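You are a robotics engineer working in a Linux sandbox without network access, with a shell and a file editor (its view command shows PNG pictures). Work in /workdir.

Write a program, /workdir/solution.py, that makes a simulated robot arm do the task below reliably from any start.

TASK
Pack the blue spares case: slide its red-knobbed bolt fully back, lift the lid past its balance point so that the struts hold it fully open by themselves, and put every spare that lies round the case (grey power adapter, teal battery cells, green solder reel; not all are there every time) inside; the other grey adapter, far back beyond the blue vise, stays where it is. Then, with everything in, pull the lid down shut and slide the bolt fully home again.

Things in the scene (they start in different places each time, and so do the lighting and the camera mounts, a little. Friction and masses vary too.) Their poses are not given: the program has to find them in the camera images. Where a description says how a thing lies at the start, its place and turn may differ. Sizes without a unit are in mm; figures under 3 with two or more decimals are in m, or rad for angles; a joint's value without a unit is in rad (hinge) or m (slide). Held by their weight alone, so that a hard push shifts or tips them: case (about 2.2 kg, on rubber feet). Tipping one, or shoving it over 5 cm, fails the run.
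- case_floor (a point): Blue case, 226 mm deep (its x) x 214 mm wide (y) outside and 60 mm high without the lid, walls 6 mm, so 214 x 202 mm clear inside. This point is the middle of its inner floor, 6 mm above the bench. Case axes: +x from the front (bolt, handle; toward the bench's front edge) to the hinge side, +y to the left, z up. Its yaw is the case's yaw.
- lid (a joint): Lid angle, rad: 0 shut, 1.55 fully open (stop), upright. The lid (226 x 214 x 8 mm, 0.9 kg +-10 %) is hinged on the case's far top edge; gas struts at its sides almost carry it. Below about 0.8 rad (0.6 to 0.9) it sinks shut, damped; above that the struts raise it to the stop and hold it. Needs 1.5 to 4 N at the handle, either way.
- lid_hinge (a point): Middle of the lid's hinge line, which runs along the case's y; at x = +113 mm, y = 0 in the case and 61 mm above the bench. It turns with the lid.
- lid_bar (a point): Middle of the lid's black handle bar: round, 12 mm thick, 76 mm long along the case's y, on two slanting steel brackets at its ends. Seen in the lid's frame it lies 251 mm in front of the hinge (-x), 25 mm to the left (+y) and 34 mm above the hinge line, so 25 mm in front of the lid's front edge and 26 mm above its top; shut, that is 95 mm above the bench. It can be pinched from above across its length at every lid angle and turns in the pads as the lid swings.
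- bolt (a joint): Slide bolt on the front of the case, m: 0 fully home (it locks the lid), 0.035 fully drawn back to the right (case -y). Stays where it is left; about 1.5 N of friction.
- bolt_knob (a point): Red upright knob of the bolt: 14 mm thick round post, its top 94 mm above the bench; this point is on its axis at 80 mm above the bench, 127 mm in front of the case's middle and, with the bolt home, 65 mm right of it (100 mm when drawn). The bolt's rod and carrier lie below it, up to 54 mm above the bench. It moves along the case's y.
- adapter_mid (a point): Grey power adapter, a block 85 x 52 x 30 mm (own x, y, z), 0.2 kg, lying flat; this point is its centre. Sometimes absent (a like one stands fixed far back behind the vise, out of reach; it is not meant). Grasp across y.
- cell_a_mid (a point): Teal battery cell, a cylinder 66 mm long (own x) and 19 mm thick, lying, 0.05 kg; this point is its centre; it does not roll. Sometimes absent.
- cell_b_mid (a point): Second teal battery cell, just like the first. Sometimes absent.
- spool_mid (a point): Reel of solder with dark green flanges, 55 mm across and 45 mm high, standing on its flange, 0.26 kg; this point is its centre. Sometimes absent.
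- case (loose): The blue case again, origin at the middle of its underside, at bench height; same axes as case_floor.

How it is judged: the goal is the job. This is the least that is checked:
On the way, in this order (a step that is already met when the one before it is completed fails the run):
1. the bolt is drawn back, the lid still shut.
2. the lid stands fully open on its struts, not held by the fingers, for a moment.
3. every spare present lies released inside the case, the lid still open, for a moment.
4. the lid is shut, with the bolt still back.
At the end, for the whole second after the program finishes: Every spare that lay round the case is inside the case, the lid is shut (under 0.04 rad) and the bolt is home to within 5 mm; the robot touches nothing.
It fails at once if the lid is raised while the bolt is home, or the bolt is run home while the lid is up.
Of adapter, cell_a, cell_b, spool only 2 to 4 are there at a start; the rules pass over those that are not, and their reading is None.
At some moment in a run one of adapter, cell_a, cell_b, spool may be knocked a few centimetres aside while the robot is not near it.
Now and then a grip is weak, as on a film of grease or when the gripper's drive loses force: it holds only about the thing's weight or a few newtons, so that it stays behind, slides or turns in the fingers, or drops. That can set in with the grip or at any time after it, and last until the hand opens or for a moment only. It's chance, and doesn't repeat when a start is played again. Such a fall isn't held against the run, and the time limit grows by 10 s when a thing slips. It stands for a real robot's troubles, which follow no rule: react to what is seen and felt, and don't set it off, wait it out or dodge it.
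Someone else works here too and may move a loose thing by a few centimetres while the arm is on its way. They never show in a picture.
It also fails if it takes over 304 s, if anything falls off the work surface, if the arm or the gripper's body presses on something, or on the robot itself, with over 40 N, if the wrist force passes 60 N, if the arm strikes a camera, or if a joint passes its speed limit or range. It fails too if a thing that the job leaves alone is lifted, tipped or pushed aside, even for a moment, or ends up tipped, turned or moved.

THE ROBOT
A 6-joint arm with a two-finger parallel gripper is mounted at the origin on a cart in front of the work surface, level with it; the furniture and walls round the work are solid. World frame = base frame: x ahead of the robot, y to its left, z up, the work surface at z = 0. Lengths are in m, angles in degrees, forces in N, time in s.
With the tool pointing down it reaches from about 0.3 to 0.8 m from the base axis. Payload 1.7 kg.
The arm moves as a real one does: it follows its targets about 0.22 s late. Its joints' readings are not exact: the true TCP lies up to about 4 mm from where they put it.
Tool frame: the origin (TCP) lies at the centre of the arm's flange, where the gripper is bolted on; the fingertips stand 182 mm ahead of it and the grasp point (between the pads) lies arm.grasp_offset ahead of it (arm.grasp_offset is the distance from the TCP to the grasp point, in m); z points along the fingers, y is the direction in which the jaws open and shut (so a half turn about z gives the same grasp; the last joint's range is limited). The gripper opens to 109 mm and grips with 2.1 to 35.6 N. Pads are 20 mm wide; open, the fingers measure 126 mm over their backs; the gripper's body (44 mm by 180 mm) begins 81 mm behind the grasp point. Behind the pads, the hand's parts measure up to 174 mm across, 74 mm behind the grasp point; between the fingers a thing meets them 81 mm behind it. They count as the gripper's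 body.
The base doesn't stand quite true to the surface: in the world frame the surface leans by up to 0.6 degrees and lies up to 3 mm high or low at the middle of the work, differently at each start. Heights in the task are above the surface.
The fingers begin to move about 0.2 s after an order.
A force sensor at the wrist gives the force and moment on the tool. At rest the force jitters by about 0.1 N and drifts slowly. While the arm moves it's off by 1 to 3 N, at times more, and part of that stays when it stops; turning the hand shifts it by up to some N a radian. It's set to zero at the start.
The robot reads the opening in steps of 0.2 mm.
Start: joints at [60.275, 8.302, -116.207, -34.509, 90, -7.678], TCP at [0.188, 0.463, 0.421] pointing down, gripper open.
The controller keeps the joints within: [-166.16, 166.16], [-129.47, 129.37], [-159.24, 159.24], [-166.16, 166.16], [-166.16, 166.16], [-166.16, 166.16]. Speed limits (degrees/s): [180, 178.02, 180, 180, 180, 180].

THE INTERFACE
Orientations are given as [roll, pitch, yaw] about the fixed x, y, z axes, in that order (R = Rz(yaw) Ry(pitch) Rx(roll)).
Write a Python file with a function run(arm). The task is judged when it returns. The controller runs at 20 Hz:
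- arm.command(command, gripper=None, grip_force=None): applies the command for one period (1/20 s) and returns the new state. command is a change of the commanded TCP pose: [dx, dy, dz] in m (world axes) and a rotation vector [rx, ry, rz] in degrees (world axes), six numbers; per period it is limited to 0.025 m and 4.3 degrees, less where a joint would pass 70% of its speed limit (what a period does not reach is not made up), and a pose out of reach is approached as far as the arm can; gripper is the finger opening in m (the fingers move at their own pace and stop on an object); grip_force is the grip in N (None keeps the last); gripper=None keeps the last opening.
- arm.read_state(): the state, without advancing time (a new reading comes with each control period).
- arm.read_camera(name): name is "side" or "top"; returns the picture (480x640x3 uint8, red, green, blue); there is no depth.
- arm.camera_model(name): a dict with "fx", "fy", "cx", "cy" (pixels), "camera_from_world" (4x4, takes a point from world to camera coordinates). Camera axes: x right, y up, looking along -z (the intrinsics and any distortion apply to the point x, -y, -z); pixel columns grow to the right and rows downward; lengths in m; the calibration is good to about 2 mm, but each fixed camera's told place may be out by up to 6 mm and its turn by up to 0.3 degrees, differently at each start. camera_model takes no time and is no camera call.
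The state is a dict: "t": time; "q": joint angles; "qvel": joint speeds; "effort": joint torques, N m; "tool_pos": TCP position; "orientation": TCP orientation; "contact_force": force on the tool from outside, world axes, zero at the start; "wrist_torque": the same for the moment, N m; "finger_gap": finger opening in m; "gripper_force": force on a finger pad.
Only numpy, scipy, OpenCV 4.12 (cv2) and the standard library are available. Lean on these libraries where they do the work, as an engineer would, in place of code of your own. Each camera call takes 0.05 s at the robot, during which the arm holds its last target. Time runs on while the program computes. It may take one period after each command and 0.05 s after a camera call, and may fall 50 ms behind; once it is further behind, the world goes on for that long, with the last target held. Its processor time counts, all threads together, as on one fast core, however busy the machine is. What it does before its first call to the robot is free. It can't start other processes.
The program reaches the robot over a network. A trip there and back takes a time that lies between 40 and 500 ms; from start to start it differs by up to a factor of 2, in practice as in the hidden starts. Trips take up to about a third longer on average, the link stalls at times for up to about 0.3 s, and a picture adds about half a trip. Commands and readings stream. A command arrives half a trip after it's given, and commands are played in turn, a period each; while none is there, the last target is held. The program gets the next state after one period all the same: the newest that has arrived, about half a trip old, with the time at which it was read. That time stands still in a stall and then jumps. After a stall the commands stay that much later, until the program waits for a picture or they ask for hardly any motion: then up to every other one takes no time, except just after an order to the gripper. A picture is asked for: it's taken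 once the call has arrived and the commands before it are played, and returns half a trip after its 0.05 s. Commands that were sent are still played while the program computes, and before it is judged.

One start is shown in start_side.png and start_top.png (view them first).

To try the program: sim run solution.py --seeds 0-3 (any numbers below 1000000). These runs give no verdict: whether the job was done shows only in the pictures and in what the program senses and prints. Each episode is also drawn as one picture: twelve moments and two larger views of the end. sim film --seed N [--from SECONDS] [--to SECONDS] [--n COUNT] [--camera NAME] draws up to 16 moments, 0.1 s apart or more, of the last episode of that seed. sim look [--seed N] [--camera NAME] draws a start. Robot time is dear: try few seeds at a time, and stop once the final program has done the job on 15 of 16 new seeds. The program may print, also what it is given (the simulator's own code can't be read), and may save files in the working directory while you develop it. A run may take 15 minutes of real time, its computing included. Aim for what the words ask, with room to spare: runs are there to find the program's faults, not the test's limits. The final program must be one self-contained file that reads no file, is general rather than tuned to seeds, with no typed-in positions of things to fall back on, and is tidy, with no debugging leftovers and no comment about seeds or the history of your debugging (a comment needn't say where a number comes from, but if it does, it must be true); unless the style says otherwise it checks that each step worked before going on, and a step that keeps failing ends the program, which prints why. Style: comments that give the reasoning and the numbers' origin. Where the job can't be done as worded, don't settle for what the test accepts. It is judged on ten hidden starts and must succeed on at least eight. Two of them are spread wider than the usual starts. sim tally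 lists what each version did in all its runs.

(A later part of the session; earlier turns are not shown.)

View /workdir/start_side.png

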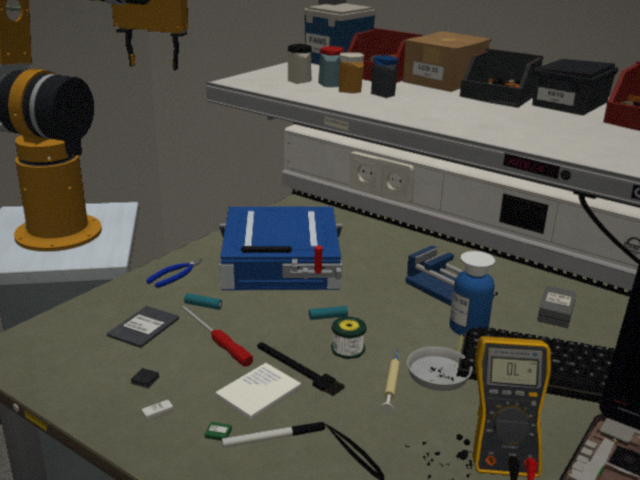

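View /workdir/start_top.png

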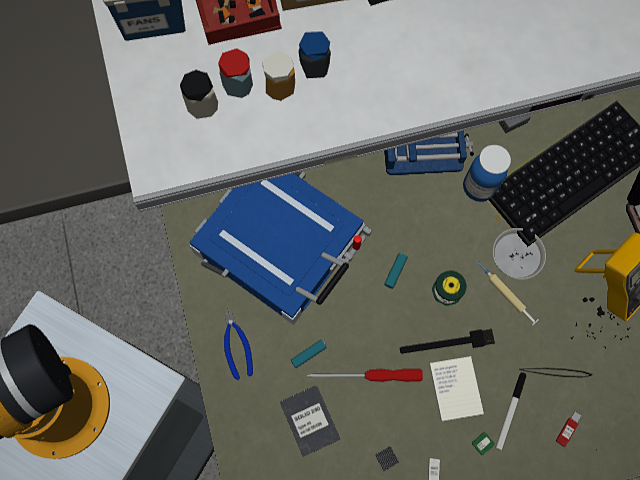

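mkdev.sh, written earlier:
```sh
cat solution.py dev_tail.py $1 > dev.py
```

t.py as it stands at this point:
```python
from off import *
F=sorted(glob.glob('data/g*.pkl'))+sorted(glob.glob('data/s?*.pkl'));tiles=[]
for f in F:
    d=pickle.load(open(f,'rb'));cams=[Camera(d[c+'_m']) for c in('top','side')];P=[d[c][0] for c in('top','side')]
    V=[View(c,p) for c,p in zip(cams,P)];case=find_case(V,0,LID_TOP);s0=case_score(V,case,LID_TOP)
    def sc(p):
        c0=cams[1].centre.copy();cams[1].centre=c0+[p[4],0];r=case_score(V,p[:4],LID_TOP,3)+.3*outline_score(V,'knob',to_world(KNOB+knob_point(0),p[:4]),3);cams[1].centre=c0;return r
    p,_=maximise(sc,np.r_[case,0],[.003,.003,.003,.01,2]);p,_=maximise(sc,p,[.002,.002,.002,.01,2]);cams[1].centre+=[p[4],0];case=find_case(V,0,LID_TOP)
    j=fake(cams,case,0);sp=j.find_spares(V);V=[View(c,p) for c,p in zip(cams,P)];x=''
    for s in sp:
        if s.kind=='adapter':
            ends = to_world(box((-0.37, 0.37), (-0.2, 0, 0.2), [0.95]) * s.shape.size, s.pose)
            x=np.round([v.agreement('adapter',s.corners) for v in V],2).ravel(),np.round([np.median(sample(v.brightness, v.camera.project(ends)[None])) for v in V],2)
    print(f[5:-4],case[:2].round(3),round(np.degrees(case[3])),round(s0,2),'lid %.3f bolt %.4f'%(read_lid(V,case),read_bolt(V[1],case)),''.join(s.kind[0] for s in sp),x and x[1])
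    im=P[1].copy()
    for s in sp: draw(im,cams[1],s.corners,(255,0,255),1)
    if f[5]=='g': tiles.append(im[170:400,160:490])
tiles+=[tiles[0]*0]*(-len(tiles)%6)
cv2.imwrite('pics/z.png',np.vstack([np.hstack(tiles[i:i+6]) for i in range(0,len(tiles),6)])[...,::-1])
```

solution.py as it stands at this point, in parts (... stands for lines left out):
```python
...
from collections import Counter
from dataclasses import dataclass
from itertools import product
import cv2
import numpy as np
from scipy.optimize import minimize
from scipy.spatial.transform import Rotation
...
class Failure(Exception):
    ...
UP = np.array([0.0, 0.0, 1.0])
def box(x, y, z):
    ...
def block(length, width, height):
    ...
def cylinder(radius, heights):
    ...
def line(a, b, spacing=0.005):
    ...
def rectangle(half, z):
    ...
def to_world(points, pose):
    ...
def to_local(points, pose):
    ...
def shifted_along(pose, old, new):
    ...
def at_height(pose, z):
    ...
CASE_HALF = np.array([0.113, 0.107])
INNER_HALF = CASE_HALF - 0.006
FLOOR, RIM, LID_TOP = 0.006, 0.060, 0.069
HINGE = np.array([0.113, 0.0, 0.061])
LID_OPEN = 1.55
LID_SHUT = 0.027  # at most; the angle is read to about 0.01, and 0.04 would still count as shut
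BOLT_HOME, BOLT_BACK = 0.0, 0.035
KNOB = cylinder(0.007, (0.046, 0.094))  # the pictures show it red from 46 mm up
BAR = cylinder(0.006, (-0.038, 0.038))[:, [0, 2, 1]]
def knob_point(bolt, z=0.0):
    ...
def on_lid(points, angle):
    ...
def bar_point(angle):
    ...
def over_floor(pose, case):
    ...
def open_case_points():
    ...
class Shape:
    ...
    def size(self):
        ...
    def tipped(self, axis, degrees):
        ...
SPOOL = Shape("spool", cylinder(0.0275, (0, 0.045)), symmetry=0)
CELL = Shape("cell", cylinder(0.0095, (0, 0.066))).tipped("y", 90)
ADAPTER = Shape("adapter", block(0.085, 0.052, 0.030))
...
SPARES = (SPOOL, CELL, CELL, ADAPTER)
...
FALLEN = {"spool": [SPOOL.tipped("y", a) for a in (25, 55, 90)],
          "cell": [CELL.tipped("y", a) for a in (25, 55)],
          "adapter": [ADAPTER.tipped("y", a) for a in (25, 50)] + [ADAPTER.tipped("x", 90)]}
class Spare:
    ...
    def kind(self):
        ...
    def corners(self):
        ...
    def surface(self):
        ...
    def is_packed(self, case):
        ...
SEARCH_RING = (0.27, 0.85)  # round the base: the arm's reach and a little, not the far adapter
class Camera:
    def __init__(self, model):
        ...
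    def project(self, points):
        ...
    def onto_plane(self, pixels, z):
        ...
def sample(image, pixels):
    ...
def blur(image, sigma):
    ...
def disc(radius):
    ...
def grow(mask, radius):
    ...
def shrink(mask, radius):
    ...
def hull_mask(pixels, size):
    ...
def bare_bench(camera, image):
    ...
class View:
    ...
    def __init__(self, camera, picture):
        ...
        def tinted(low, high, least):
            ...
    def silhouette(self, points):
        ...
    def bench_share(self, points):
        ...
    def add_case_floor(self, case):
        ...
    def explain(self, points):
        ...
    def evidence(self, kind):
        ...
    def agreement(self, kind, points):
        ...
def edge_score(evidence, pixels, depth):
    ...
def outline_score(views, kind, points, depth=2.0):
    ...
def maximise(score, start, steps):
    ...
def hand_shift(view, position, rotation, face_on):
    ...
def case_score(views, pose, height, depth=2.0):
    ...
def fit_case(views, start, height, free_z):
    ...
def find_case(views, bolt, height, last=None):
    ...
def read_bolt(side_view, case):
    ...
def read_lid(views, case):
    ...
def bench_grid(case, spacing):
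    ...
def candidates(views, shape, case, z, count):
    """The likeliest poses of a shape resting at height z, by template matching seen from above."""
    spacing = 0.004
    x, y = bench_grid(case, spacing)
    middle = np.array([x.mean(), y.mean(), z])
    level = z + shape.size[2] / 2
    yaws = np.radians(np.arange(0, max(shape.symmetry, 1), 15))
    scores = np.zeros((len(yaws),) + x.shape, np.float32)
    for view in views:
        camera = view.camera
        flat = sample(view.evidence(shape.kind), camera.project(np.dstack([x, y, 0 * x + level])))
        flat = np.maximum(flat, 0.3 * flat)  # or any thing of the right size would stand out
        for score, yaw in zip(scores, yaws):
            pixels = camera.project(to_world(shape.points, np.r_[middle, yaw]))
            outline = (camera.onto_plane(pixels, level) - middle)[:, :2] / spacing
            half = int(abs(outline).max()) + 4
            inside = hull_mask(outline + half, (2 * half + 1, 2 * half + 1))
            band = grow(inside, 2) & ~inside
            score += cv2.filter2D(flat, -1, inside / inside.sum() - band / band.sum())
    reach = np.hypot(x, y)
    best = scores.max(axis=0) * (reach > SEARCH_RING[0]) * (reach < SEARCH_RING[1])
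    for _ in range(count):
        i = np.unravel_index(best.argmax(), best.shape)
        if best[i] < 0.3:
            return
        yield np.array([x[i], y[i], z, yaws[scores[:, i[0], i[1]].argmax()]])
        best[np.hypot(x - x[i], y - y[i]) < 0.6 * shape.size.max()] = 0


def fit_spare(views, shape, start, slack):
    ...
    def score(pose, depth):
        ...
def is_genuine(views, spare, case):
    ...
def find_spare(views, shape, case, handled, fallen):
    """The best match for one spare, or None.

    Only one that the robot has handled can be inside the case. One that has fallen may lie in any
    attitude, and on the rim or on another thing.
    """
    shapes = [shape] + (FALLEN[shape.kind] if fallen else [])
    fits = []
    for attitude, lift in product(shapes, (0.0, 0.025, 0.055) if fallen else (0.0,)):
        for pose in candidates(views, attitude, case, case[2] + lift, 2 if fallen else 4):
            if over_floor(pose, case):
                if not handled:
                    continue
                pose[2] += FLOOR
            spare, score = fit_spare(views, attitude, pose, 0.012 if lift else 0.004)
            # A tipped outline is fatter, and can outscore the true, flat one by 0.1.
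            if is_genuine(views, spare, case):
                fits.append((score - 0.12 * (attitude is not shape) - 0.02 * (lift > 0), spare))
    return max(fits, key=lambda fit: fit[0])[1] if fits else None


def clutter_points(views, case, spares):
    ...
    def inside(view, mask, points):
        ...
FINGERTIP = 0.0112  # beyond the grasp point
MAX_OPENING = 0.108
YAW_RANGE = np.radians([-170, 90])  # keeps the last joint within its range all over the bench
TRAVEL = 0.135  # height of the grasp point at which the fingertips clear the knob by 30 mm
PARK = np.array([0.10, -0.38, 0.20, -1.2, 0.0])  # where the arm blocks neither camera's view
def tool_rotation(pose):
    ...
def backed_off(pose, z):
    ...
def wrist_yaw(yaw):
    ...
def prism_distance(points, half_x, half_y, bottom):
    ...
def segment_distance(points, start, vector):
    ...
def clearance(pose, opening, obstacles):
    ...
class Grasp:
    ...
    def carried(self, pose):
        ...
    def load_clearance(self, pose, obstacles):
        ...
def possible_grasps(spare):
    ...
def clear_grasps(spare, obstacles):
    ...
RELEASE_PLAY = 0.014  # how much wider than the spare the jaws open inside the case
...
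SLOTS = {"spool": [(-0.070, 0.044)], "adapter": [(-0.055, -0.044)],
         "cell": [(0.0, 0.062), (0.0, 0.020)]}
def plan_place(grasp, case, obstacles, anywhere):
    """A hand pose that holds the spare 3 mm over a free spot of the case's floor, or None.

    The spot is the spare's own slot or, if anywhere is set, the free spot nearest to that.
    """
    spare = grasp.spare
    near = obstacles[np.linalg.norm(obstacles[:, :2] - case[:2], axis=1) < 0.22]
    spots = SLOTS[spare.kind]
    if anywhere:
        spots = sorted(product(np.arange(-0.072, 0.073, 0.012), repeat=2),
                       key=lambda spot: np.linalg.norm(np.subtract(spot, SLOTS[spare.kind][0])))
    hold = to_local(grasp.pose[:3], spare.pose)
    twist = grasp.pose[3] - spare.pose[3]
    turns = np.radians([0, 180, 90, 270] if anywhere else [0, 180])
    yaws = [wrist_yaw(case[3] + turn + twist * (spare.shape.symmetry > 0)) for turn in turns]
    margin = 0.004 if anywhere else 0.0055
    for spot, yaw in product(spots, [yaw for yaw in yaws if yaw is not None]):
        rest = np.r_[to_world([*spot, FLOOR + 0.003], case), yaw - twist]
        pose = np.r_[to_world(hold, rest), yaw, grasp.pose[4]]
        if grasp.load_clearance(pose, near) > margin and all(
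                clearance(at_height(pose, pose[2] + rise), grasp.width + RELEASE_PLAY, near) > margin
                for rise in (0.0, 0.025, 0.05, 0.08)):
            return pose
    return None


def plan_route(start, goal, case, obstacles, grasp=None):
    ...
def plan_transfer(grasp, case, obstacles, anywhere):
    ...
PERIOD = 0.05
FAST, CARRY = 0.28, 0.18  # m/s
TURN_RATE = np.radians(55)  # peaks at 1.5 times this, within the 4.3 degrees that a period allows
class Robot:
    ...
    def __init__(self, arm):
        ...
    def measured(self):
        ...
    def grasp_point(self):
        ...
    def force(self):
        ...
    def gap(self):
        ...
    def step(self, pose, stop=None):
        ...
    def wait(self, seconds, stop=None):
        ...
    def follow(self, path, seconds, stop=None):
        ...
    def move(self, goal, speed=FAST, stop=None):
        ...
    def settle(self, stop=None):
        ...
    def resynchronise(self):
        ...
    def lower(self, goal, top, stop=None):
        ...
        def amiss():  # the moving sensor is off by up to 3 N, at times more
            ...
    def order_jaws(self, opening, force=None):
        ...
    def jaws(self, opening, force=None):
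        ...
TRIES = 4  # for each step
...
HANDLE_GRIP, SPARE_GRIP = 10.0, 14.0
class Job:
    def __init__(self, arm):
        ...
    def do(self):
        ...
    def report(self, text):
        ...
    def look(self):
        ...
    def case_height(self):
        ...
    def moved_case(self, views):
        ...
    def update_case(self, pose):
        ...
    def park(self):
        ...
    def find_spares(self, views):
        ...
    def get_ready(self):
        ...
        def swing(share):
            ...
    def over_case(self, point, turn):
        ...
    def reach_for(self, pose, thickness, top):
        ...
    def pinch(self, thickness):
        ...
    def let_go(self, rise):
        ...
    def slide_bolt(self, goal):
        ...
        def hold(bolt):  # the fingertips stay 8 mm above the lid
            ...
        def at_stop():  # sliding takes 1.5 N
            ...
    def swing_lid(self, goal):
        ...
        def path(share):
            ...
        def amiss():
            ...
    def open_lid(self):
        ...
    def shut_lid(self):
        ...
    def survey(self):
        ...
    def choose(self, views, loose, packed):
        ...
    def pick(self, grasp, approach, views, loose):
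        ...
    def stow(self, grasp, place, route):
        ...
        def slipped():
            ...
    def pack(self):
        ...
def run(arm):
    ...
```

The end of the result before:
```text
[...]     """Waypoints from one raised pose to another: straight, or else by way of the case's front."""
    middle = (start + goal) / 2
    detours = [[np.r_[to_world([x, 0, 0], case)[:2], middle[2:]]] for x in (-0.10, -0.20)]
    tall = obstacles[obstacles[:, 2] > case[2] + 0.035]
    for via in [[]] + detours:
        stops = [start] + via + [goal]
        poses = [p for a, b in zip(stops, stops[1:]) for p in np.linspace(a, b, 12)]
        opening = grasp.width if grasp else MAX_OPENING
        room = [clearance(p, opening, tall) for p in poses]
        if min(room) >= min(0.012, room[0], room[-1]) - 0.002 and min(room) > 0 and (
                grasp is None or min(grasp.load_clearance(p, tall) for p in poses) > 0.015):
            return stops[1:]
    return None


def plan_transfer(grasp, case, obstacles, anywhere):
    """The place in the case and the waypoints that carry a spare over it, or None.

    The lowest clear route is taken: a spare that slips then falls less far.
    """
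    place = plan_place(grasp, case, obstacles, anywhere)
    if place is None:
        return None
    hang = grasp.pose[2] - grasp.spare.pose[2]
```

```bash
cd /workdir; python3 - <<'E'
s=open('solution.py').read()
def rep(a,b):
    global s
    assert s.count(a)==1,a
    s=s.replace(a,b)
rep('''    margin = 0.004 if anywhere else 0.0055
''','''    margin, opening = 0.004 if anywhere else 0.0055, grasp.width + RELEASE_PLAY
''')
rep("grasp.width + RELEASE_PLAY, near) > margin","opening, near) > margin")
rep('''            if over_floor(pose, case):
                if not handled:
                    continue
                pose[2] += FLOOR
            spare, score = fit_spare(views, attitude, pose, 0.012 if lift else 0.004)
''','''            floor = FLOOR if over_floor(pose, case) else 0.0
            if floor and not handled:
                continue
            pose[2] += floor
            spare, score = fit_spare(views, attitude, pose, 0.012 if lift else 0.004)
            # The bench's lean is 3 mm at most over this distance; trusting a fit that lies lower
            # still could drive the fingers into the bench.
            spare.pose[2] = max(spare.pose[2], case[2] + floor - 0.003)
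''')
rep("flat = np.maximum(flat, 0.3 * flat)  # or any thing of the right size would stand out","flat = np.maximum(flat, 0.3 * flat)  # so that colour counts for more than size alone")
open('solution.py','w').write(s)
E
time sim run solution.py --seeds 200-205
```

```text
seed 200: ran (163.82 s, 5.07 s of it while the program computed)
  peaks (forces smoothed over 0.04 s; joint_speed as a share of its limit): {'wrist_N': 12.58, 'joint_speed': 0.39}
  printed:
      11.6 s  found the case and these spares: {'cell': 2, 'adapter': 1}
      25.7 s  bolt at 35.0 mm
      49.1 s  lid at 1.55 rad
      68.6 s  put the cell in
      90.6 s  put the cell in
     113.2 s  put the adapter in
     117.6 s  all 3 spares are in the case
     140.7 s  lid at 0.00 rad
     158.0 s  bolt at -0.0 mm
     161.8 s  done: the case is packed, shut and bolted
seed 201: ran (190.43 s, 7.27 s of it while the program computed)
  peaks (forces smoothed over 0.04 s; joint_speed as a share of its limit): {'wrist_N': 19.64, 'joint_speed': 0.46}; upsets: ['cell_b knocked at 36.0 s']
  printed:
      11.5 s  found the case and these spares: {'spool': 1, 'cell': 2, 'adapter': 1}
      25.2 s  bolt at 34.5 mm
      47.5 s  lid at 1.55 rad
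      66.6 s  put the cell in
      92.6 s  put the cell in
     117.9 s  put the spool in
     140.8 s  put the adapter in
     145.1 s  all 4 spares are in the case
     168.4 s  lid at 0.01 rad
     185.1 s  bolt at -0.5 mm
     188.6 s  done: the case is packed, shut and bolted
seed 202: ran (180.62 s, 6.83 s of it while the program computed)
  peaks (forces smoothed over 0.04 s; joint_speed as a share of its limit): {'wrist_N': 12.45, 'joint_speed': 0.41}; upsets: ['adapter knocked at 36.2 s']
  printed:
      11.3 s  found the case and these spares: {'spool': 1, 'cell': 2, 'adapter': 1}
      25.9 s  bolt at 36.0 mm
      48.2 s  lid at 1.55 rad
      66.8 s  put the cell in
      89.6 s  put the cell in
     110.8 s  put the spool in
     132.5 s  put the adapter in
     136.7 s  all 4 spares are in the case
     159.6 s  lid at 0.01 rad
     175.4 s  bolt at 1.0 mm
     178.8 s  done: the case is packed, shut and bolted
seed 203: ran (174.72 s, 5.28 s of it while the program computed)
  peaks (forces smoothed over 0.04 s; joint_speed as a share of its limit): {'wrist_N': 18.23, 'joint_speed': 0.44}; upsets: ['case was moved 23 mm at 14.2 s', 'cell_b knocked at 16.3 s']
  printed:
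      12.0 s  found the case and these spares: {'cell': 2, 'adapter': 1}
      14.6 s  the case has been moved
      20.2 s  bolt at 1.0 mm
      35.6 s  bolt at 35.5 mm
      58.8 s  lid at 1.55 rad
      77.7 s  put the cell in
     100.5 s  put the cell in
     124.2 s  put the adapter in
     128.5 s  all 3 spares are in the case
     152.2 s  lid at 0.01 rad
     169.1 s  bolt at 0.5 mm
     172.8 s  done: the case is packed, shut and bolted
seed 204: ran (191.47 s, 7.17 s of it while the program computed)
  peaks (forces smoothed over 0.04 s; joint_speed as a share of its limit): {'wrist_N': 13.91, 'joint_speed': 0.34}; upsets: ['adapter knocked at 22.3 s']
  printed:
      12.2 s  found the case and these spares: {'spool': 1, 'cell': 2, 'adapter': 1}
      26.9 s  bolt at 35.0 mm
      49.7 s  lid at 1.55 rad
      69.6 s  put the cell in
      95.0 s  put the spool in
     119.0 s  put the cell in
     140.7 s  put the adapter in
     145.1 s  all 4 spares are in the case
     168.6 s  lid at 0.00 rad
     185.9 s  bolt at -0.0 mm
     189.5 s  done: the case is packed, shut and bolted
seed 205: ran (177.22 s, 6.7 s of it while the program computed)
  peaks (forces smoothed over 0.04 s; joint_speed as a share of its limit): {'wrist_N': 15.41, 'joint_speed': 0.35}; upsets: ['case was moved 21 mm at 9.4 s', 'cell_a knocked at 12.6 s']
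  printed:
      12.0 s  found the case and these spares: {'spool': 1, 'cell': 2}
      14.9 s  the case has been moved
      20.6 s  bolt at 1.5 mm
      36.5 s  bolt at 34.5 mm
      59.5 s  lid at 1.55 rad
      78.3 s  put the cell in
     100.4 s  put the cell in
     125.6 s  put the spool in
     131.2 s  all 3 spares are in the case
     154.7 s  lid at 0.00 rad
     171.8 s  bolt at -0.0 mm
     175.2 s  done: the case is packed, shut and bolted
seed 200 drawn, picture: /workdir/pics/film_70_200.png
seed 201 drawn, picture: /workdir/pics/film_70_201.png
seed 202 drawn, picture: /workdir/pics/film_70_202.png
seed 203 drawn, picture: /workdir/pics/film_70_203.png
seed 204 drawn, picture: /workdir/pics/film_70_204.png
seed 205 drawn, picture: /workdir/pics/film_70_205.png
6 run

real	5m10.880s
user	0m0.028s
sys	0m0.015s
```

```bash
cd /workdir; sim run solution.py --seeds 206-215 | grep -vE 'drawn|printed:|put the'; cat > mont.py <<'E'
import cv2,glob,sys,numpy as np
T=[]
for s in range(int(sys.argv[1]),int(sys.argv[2])+1):
    f=sorted(glob.glob(f'pics/film_*_{s}.png'),key=lambda p:int(p.split('_')[1]))[-1];im=cv2.imread(f)
    t=np.hstack([im[790:1090,130:450],im[820:1120,720:1100]]);cv2.putText(t,str(s),(5,290),0,.7,(0,255,255),2);T.append(t)
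T+=[T[0]*0]*(-len(T)%3)
cv2.imwrite('pics/z.png',np.vstack([np.hstack(T[i:i+3]) for i in range(0,len(T),3)]))
E
python3 mont.py 200 215
```

View /workdir/pics/z.png

```text
seed 206: ran (149.43 s, 4.16 s of it while the program computed)
  peaks (forces smoothed over 0.04 s; joint_speed as a share of its limit): {'wrist_N': 18.91, 'joint_speed': 0.39}; upsets: ['case was moved 22 mm at 13.8 s', 'spool knocked at 56.1 s']
      11.5 s  found the case and these spares: {'spool': 1, 'cell': 1}
      14.3 s  the case has been moved
      19.7 s  bolt at -1.0 mm
      33.9 s  bolt at 33.5 mm
      56.3 s  lid at 1.55 rad
     103.7 s  all 2 spares are in the case
     127.0 s  lid at 0.01 rad
     144.1 s  bolt at -1.0 mm
     147.6 s  done: the case is packed, shut and bolted
seed 207: ran (191.47 s, 10.41 s of it while the program computed)
  peaks (forces smoothed over 0.04 s; joint_speed as a share of its limit): {'wrist_N': 12.71, 'joint_speed': 0.41}; upsets: ['case was moved 16 mm at 6.5 s', 'cell_a knocked at 43.1 s']
      11.5 s  found the case and these spares: {'spool': 1, 'cell': 1, 'adapter': 1}
      14.3 s  the case has been moved
      19.9 s  bolt at 1.5 mm
      35.4 s  bolt at 35.5 mm
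      58.3 s  lid at 1.55 rad
      77.6 s  the cell slipped
      92.9 s  the spool slipped
     145.1 s  all 3 spares are in the case
     169.0 s  lid at 0.00 rad
     186.1 s  bolt at 0.5 mm
     189.6 s  done: the case is packed, shut and bolted
seed 208: ran (139.16 s, 3.98 s of it while the program computed)
  peaks (forces smoothed over 0.04 s; joint_speed as a share of its limit): {'wrist_N': 12.18, 'joint_speed': 0.37}; upsets: ['cell_a knocked at 29.3 s']
      11.1 s  found the case and these spares: {'cell': 2}
      25.5 s  bolt at 35.0 mm
      48.4 s  lid at 1.55 rad
      93.9 s  all 2 spares are in the case
     116.9 s  lid at 0.00 rad
     134.0 s  bolt at -0.0 mm
     137.3 s  done: the case is packed, shut and bolted
seed 209: ran (185.95 s, 6.01 s of it while the program computed)
  peaks (forces smoothed over 0.04 s; joint_speed as a share of its limit): {'wrist_N': 19.24, 'joint_speed': 0.42}
      11.5 s  found the case and these spares: {'spool': 1, 'cell': 2, 'adapter': 1}
      26.3 s  bolt at 36.0 mm
      49.0 s  lid at 1.55 rad
     142.1 s  all 4 spares are in the case
     164.9 s  lid at 0.01 rad
     180.7 s  bolt at 1.0 mm
     184.1 s  done: the case is packed, shut and bolted
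seed 210: ran (111.22 s, 6.42 s of it while the program computed)
  peaks (forces smoothed over 0.04 s; joint_speed as a share of its limit): {'wrist_N': 10.76, 'joint_speed': 0.4}; upsets: ['case was moved 23 mm at 13.2 s', 'cell_a knocked at 45.4 s']
      11.2 s  found the case and these spares: {'cell': 2, 'adapter': 1}
      13.9 s  the case has been moved
      19.3 s  bolt at 0.5 mm
      34.4 s  bolt at 35.0 mm
      57.0 s  lid at 1.55 rad
     102.3 s  no clear way to take a spare
     103.6 s  no clear way to take a spare
     105.0 s  no clear way to take a spare
     106.5 s  no clear way to take a spare
     107.5 s  no clear way to take a spare
     108.8 s  stopped: cannot get these into the case: cell
seed 211: ran (181.54 s, 5.01 s of it while the program computed)
  peaks (forces smoothed over 0.04 s; joint_speed as a share of its limit): {'wrist_N': 18.1, 'joint_speed': 0.51}; upsets: ['case was moved 22 mm at 14.4 s', 'cell_b knocked at 38.9 s']
      12.1 s  found the case and these spares: {'cell': 2, 'adapter': 1}
      15.0 s  the case has been moved
      20.6 s  bolt at 1.0 mm
      36.1 s  bolt at 35.0 mm
      60.8 s  lid at 1.55 rad
     134.9 s  all 3 spares are in the case
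     158.6 s  lid at 0.01 rad
     176.0 s  bolt at -0.5 mm
     179.5 s  done: the case is packed, shut and bolted
seed 212: ran (135.63 s, 3.72 s of it while the program computed)
  peaks (forces smoothed over 0.04 s; joint_speed as a share of its limit): {'wrist_N': 12.74, 'joint_speed': 0.34}
      11.1 s  found the case and these spares: {'spool': 1, 'cell': 1}
      24.8 s  bolt at 34.0 mm
      47.4 s  lid at 1.55 rad
      90.1 s  all 2 spares are in the case
     113.5 s  lid at 0.01 rad
     130.3 s  bolt at -1.0 mm
     133.7 s  done: the case is packed, shut and bolted
seed 213: ran (161.86 s, 5.19 s of it while the program computed)
  peaks (forces smoothed over 0.04 s; joint_speed as a share of its limit): {'wrist_N': 12.96, 'joint_speed': 0.34}
      11.7 s  found the case and these spares: {'spool': 1, 'cell': 1, 'adapter': 1}
      25.4 s  bolt at 35.5 mm
      48.0 s  lid at 1.55 rad
     116.6 s  all 3 spares are in the case
     139.6 s  lid at 0.01 rad
     156.4 s  bolt at 0.5 mm
     159.8 s  done: the case is packed, shut and bolted
seed 214: ran (167.92 s, 5.17 s of it while the program computed)
  peaks (forces smoothed over 0.04 s; joint_speed as a share of its limit): {'wrist_N': 14.89, 'joint_speed': 0.34}; upsets: ['case was moved 24 mm at 8.5 s', 'spool knocked at 20.5 s']
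      11.1 s  found the case and these spares: {'spool': 1, 'cell': 1, 'adapter': 1}
      13.8 s  the case has been moved
      19.3 s  bolt at 1.0 mm
      33.8 s  bolt at 34.5 mm
      57.8 s  lid at 1.55 rad
     122.7 s  all 3 spares are in the case
     145.8 s  lid at 0.00 rad
     162.7 s  bolt at -0.5 mm
     166.0 s  done: the case is packed, shut and bolted
seed 215: ran (174.11 s, 5.11 s of it while the program computed)
  peaks (forces smoothed over 0.04 s; joint_speed as a share of its limit): {'wrist_N': 11.75, 'joint_speed': 0.4}; upsets: ['case was moved 25 mm at 8.3 s', 'adapter knocked at 51.9 s']
      11.5 s  found the case and these spares: {'cell': 2, 'adapter': 1}
      14.4 s  the case has been moved
      19.9 s  bolt at 1.0 mm
      35.8 s  bolt at 35.5 mm
      58.8 s  lid at 1.55 rad
     127.9 s  all 3 spares are in the case
     151.6 s  lid at 0.02 rad
     168.5 s  bolt at 0.5 mm
     172.2 s  done: the case is packed, shut and bolted
10 run
```

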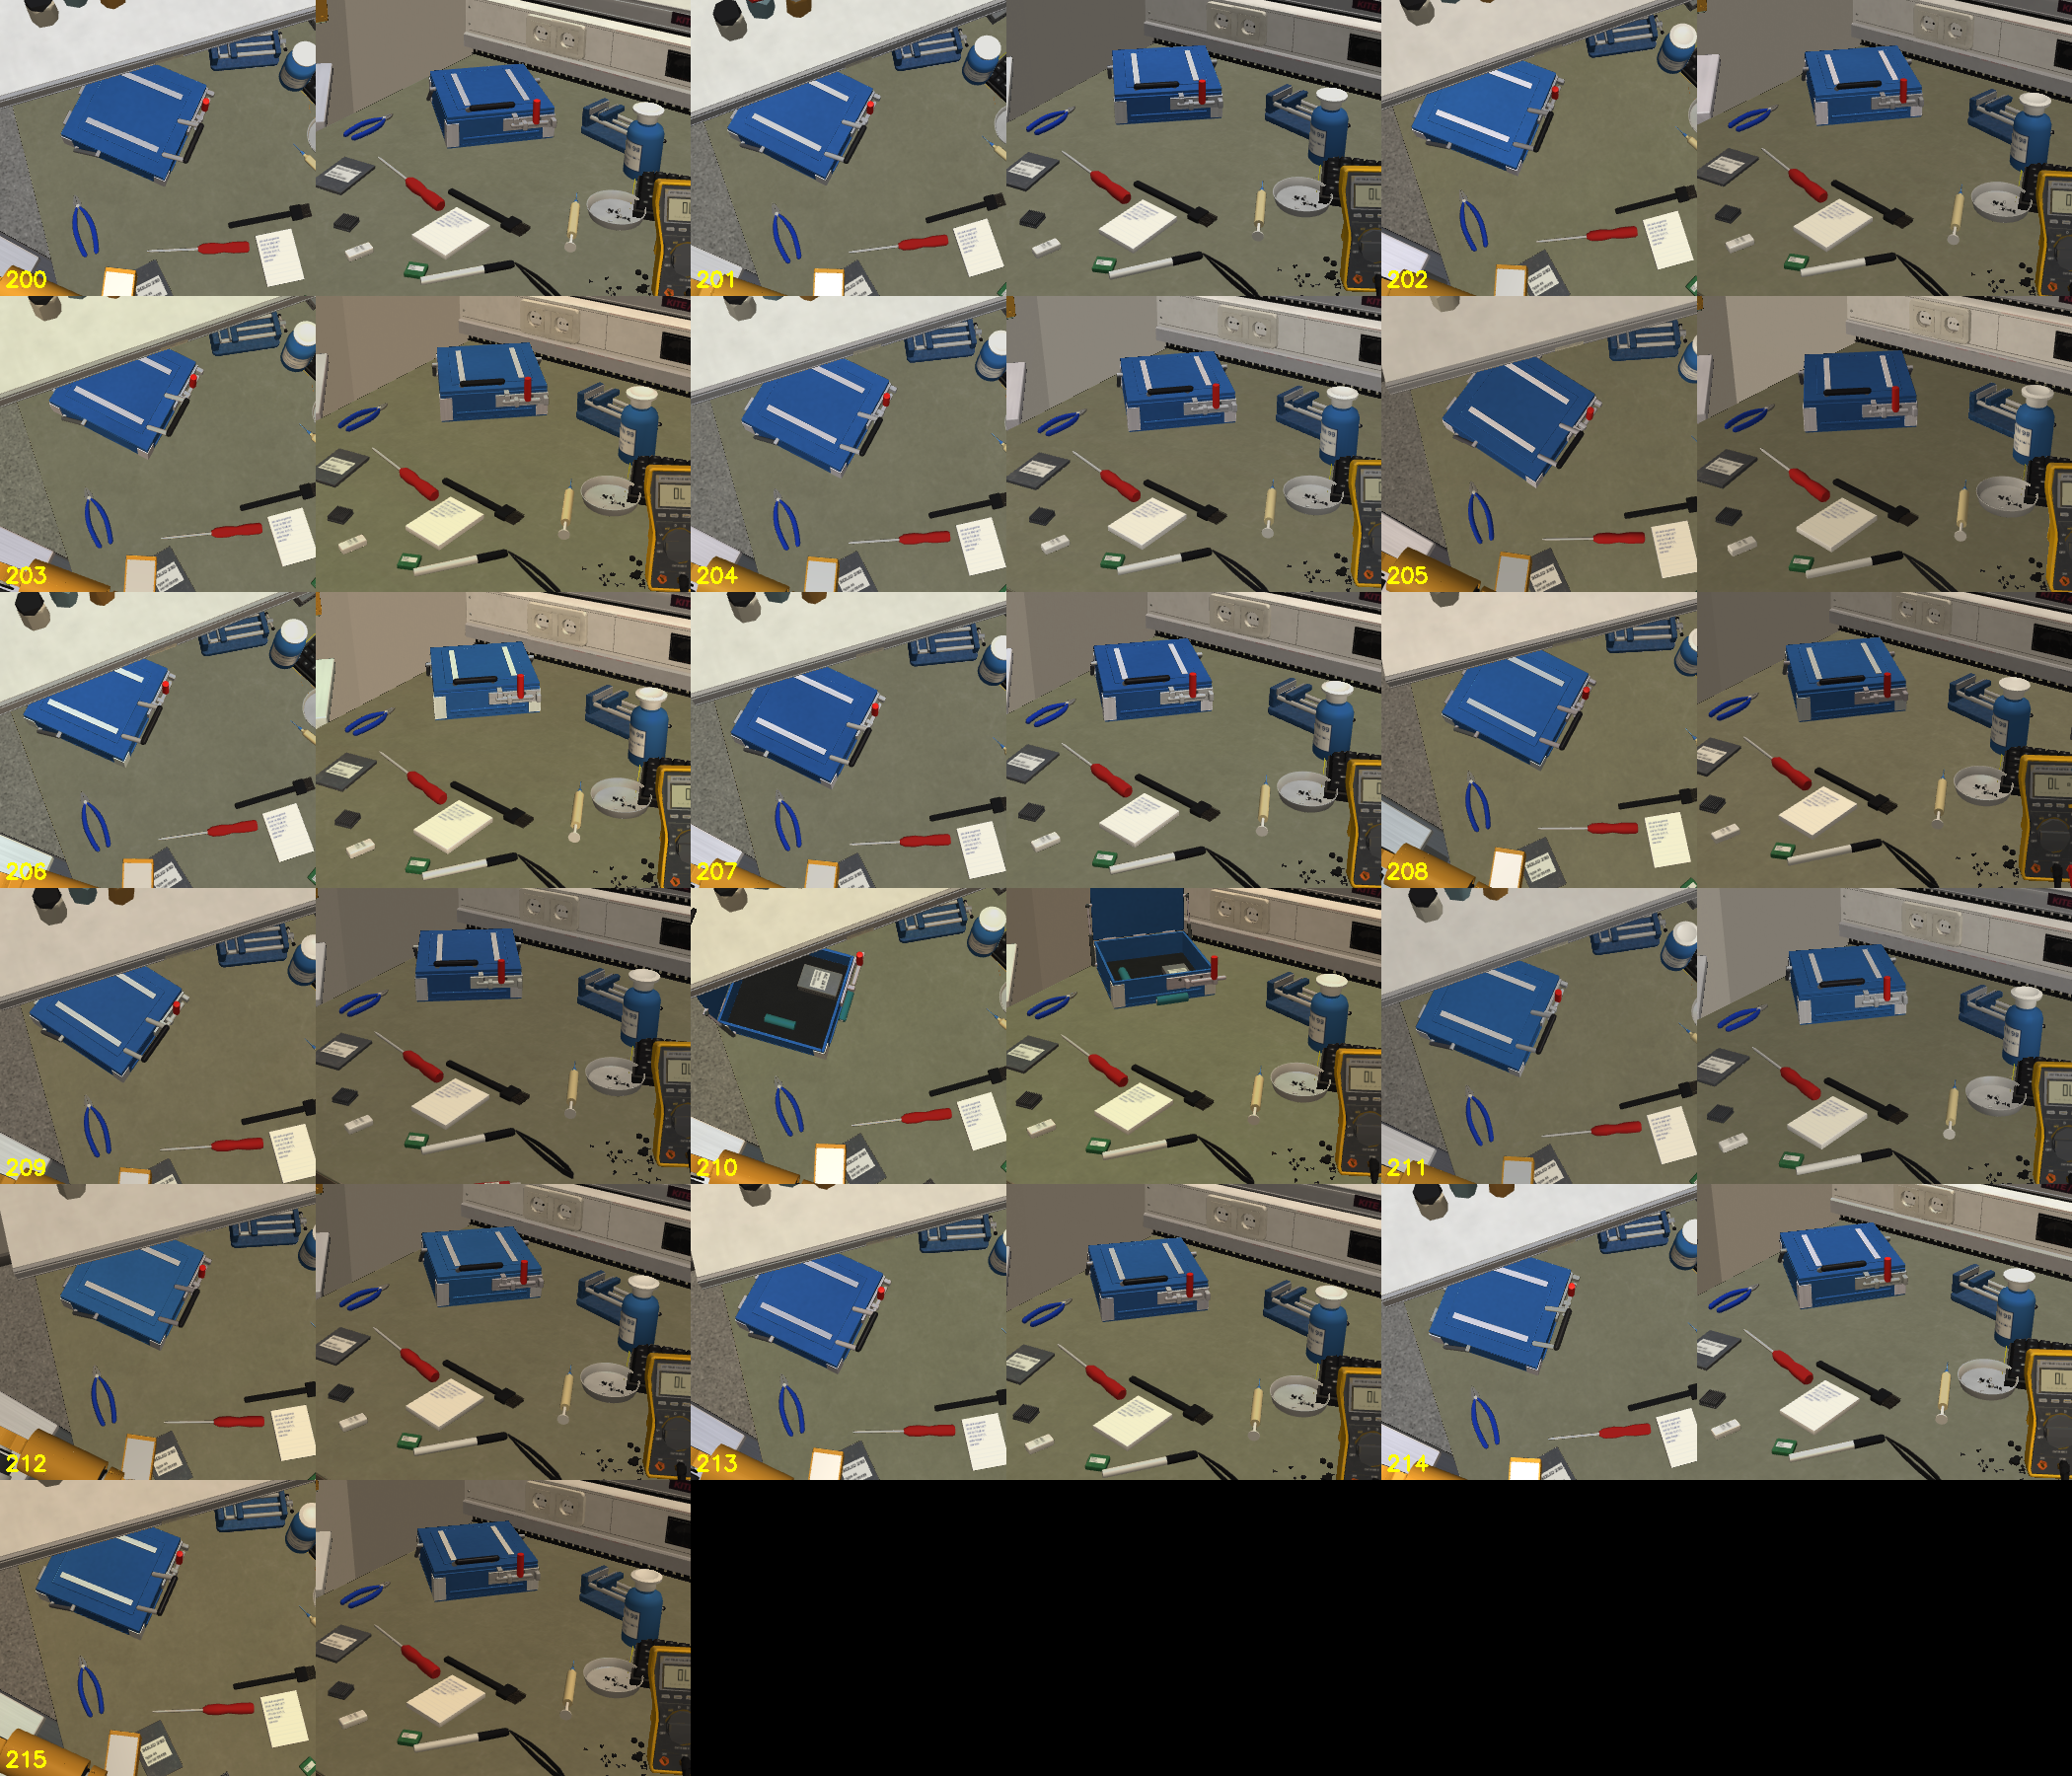

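```bash
cd /workdir; sim tally; grep -nE 'open\(|pickle|seed' solution.py; mkdir -p dev && mv *.txt mkdev.sh $(ls *.py | grep -v '^solution.py$') data runs dev/; rm -rf __pycache__; ls
```

```text
version 1, grab.py: 48 runs, on seeds 0-11,100-135; peak wrist force 0 N, highest fall 0 mm
version 2, probe.py: 1 runs, on seeds 2; peak wrist force 1 N, highest fall 0 mm
version 3, cal_run.py: 3 runs, on seeds 1,6,11; peak wrist force 60 N, highest fall 0 mm
version 4, cal_run.py: 3 runs, on seeds 4,6,11; peak wrist force 72 N, highest fall 0 mm
version 5, cal_run.py: 3 runs, on seeds 4,6,11; peak wrist force 28 N, highest fall 0 mm
version 6, dev.py: 3 runs, on seeds 2,8,11; peak wrist force 23 N, highest fall 1 mm
version 7, dev.py: 3 runs, on seeds 4,7,9; peak wrist force 18 N, highest fall 75 mm
version 8, solution.py as it stands: 16 runs, on seeds 200-215; peak wrist force 20 N, highest fall 1 mm
dev
pics
solution.py
start_side.png
start_top.png
```

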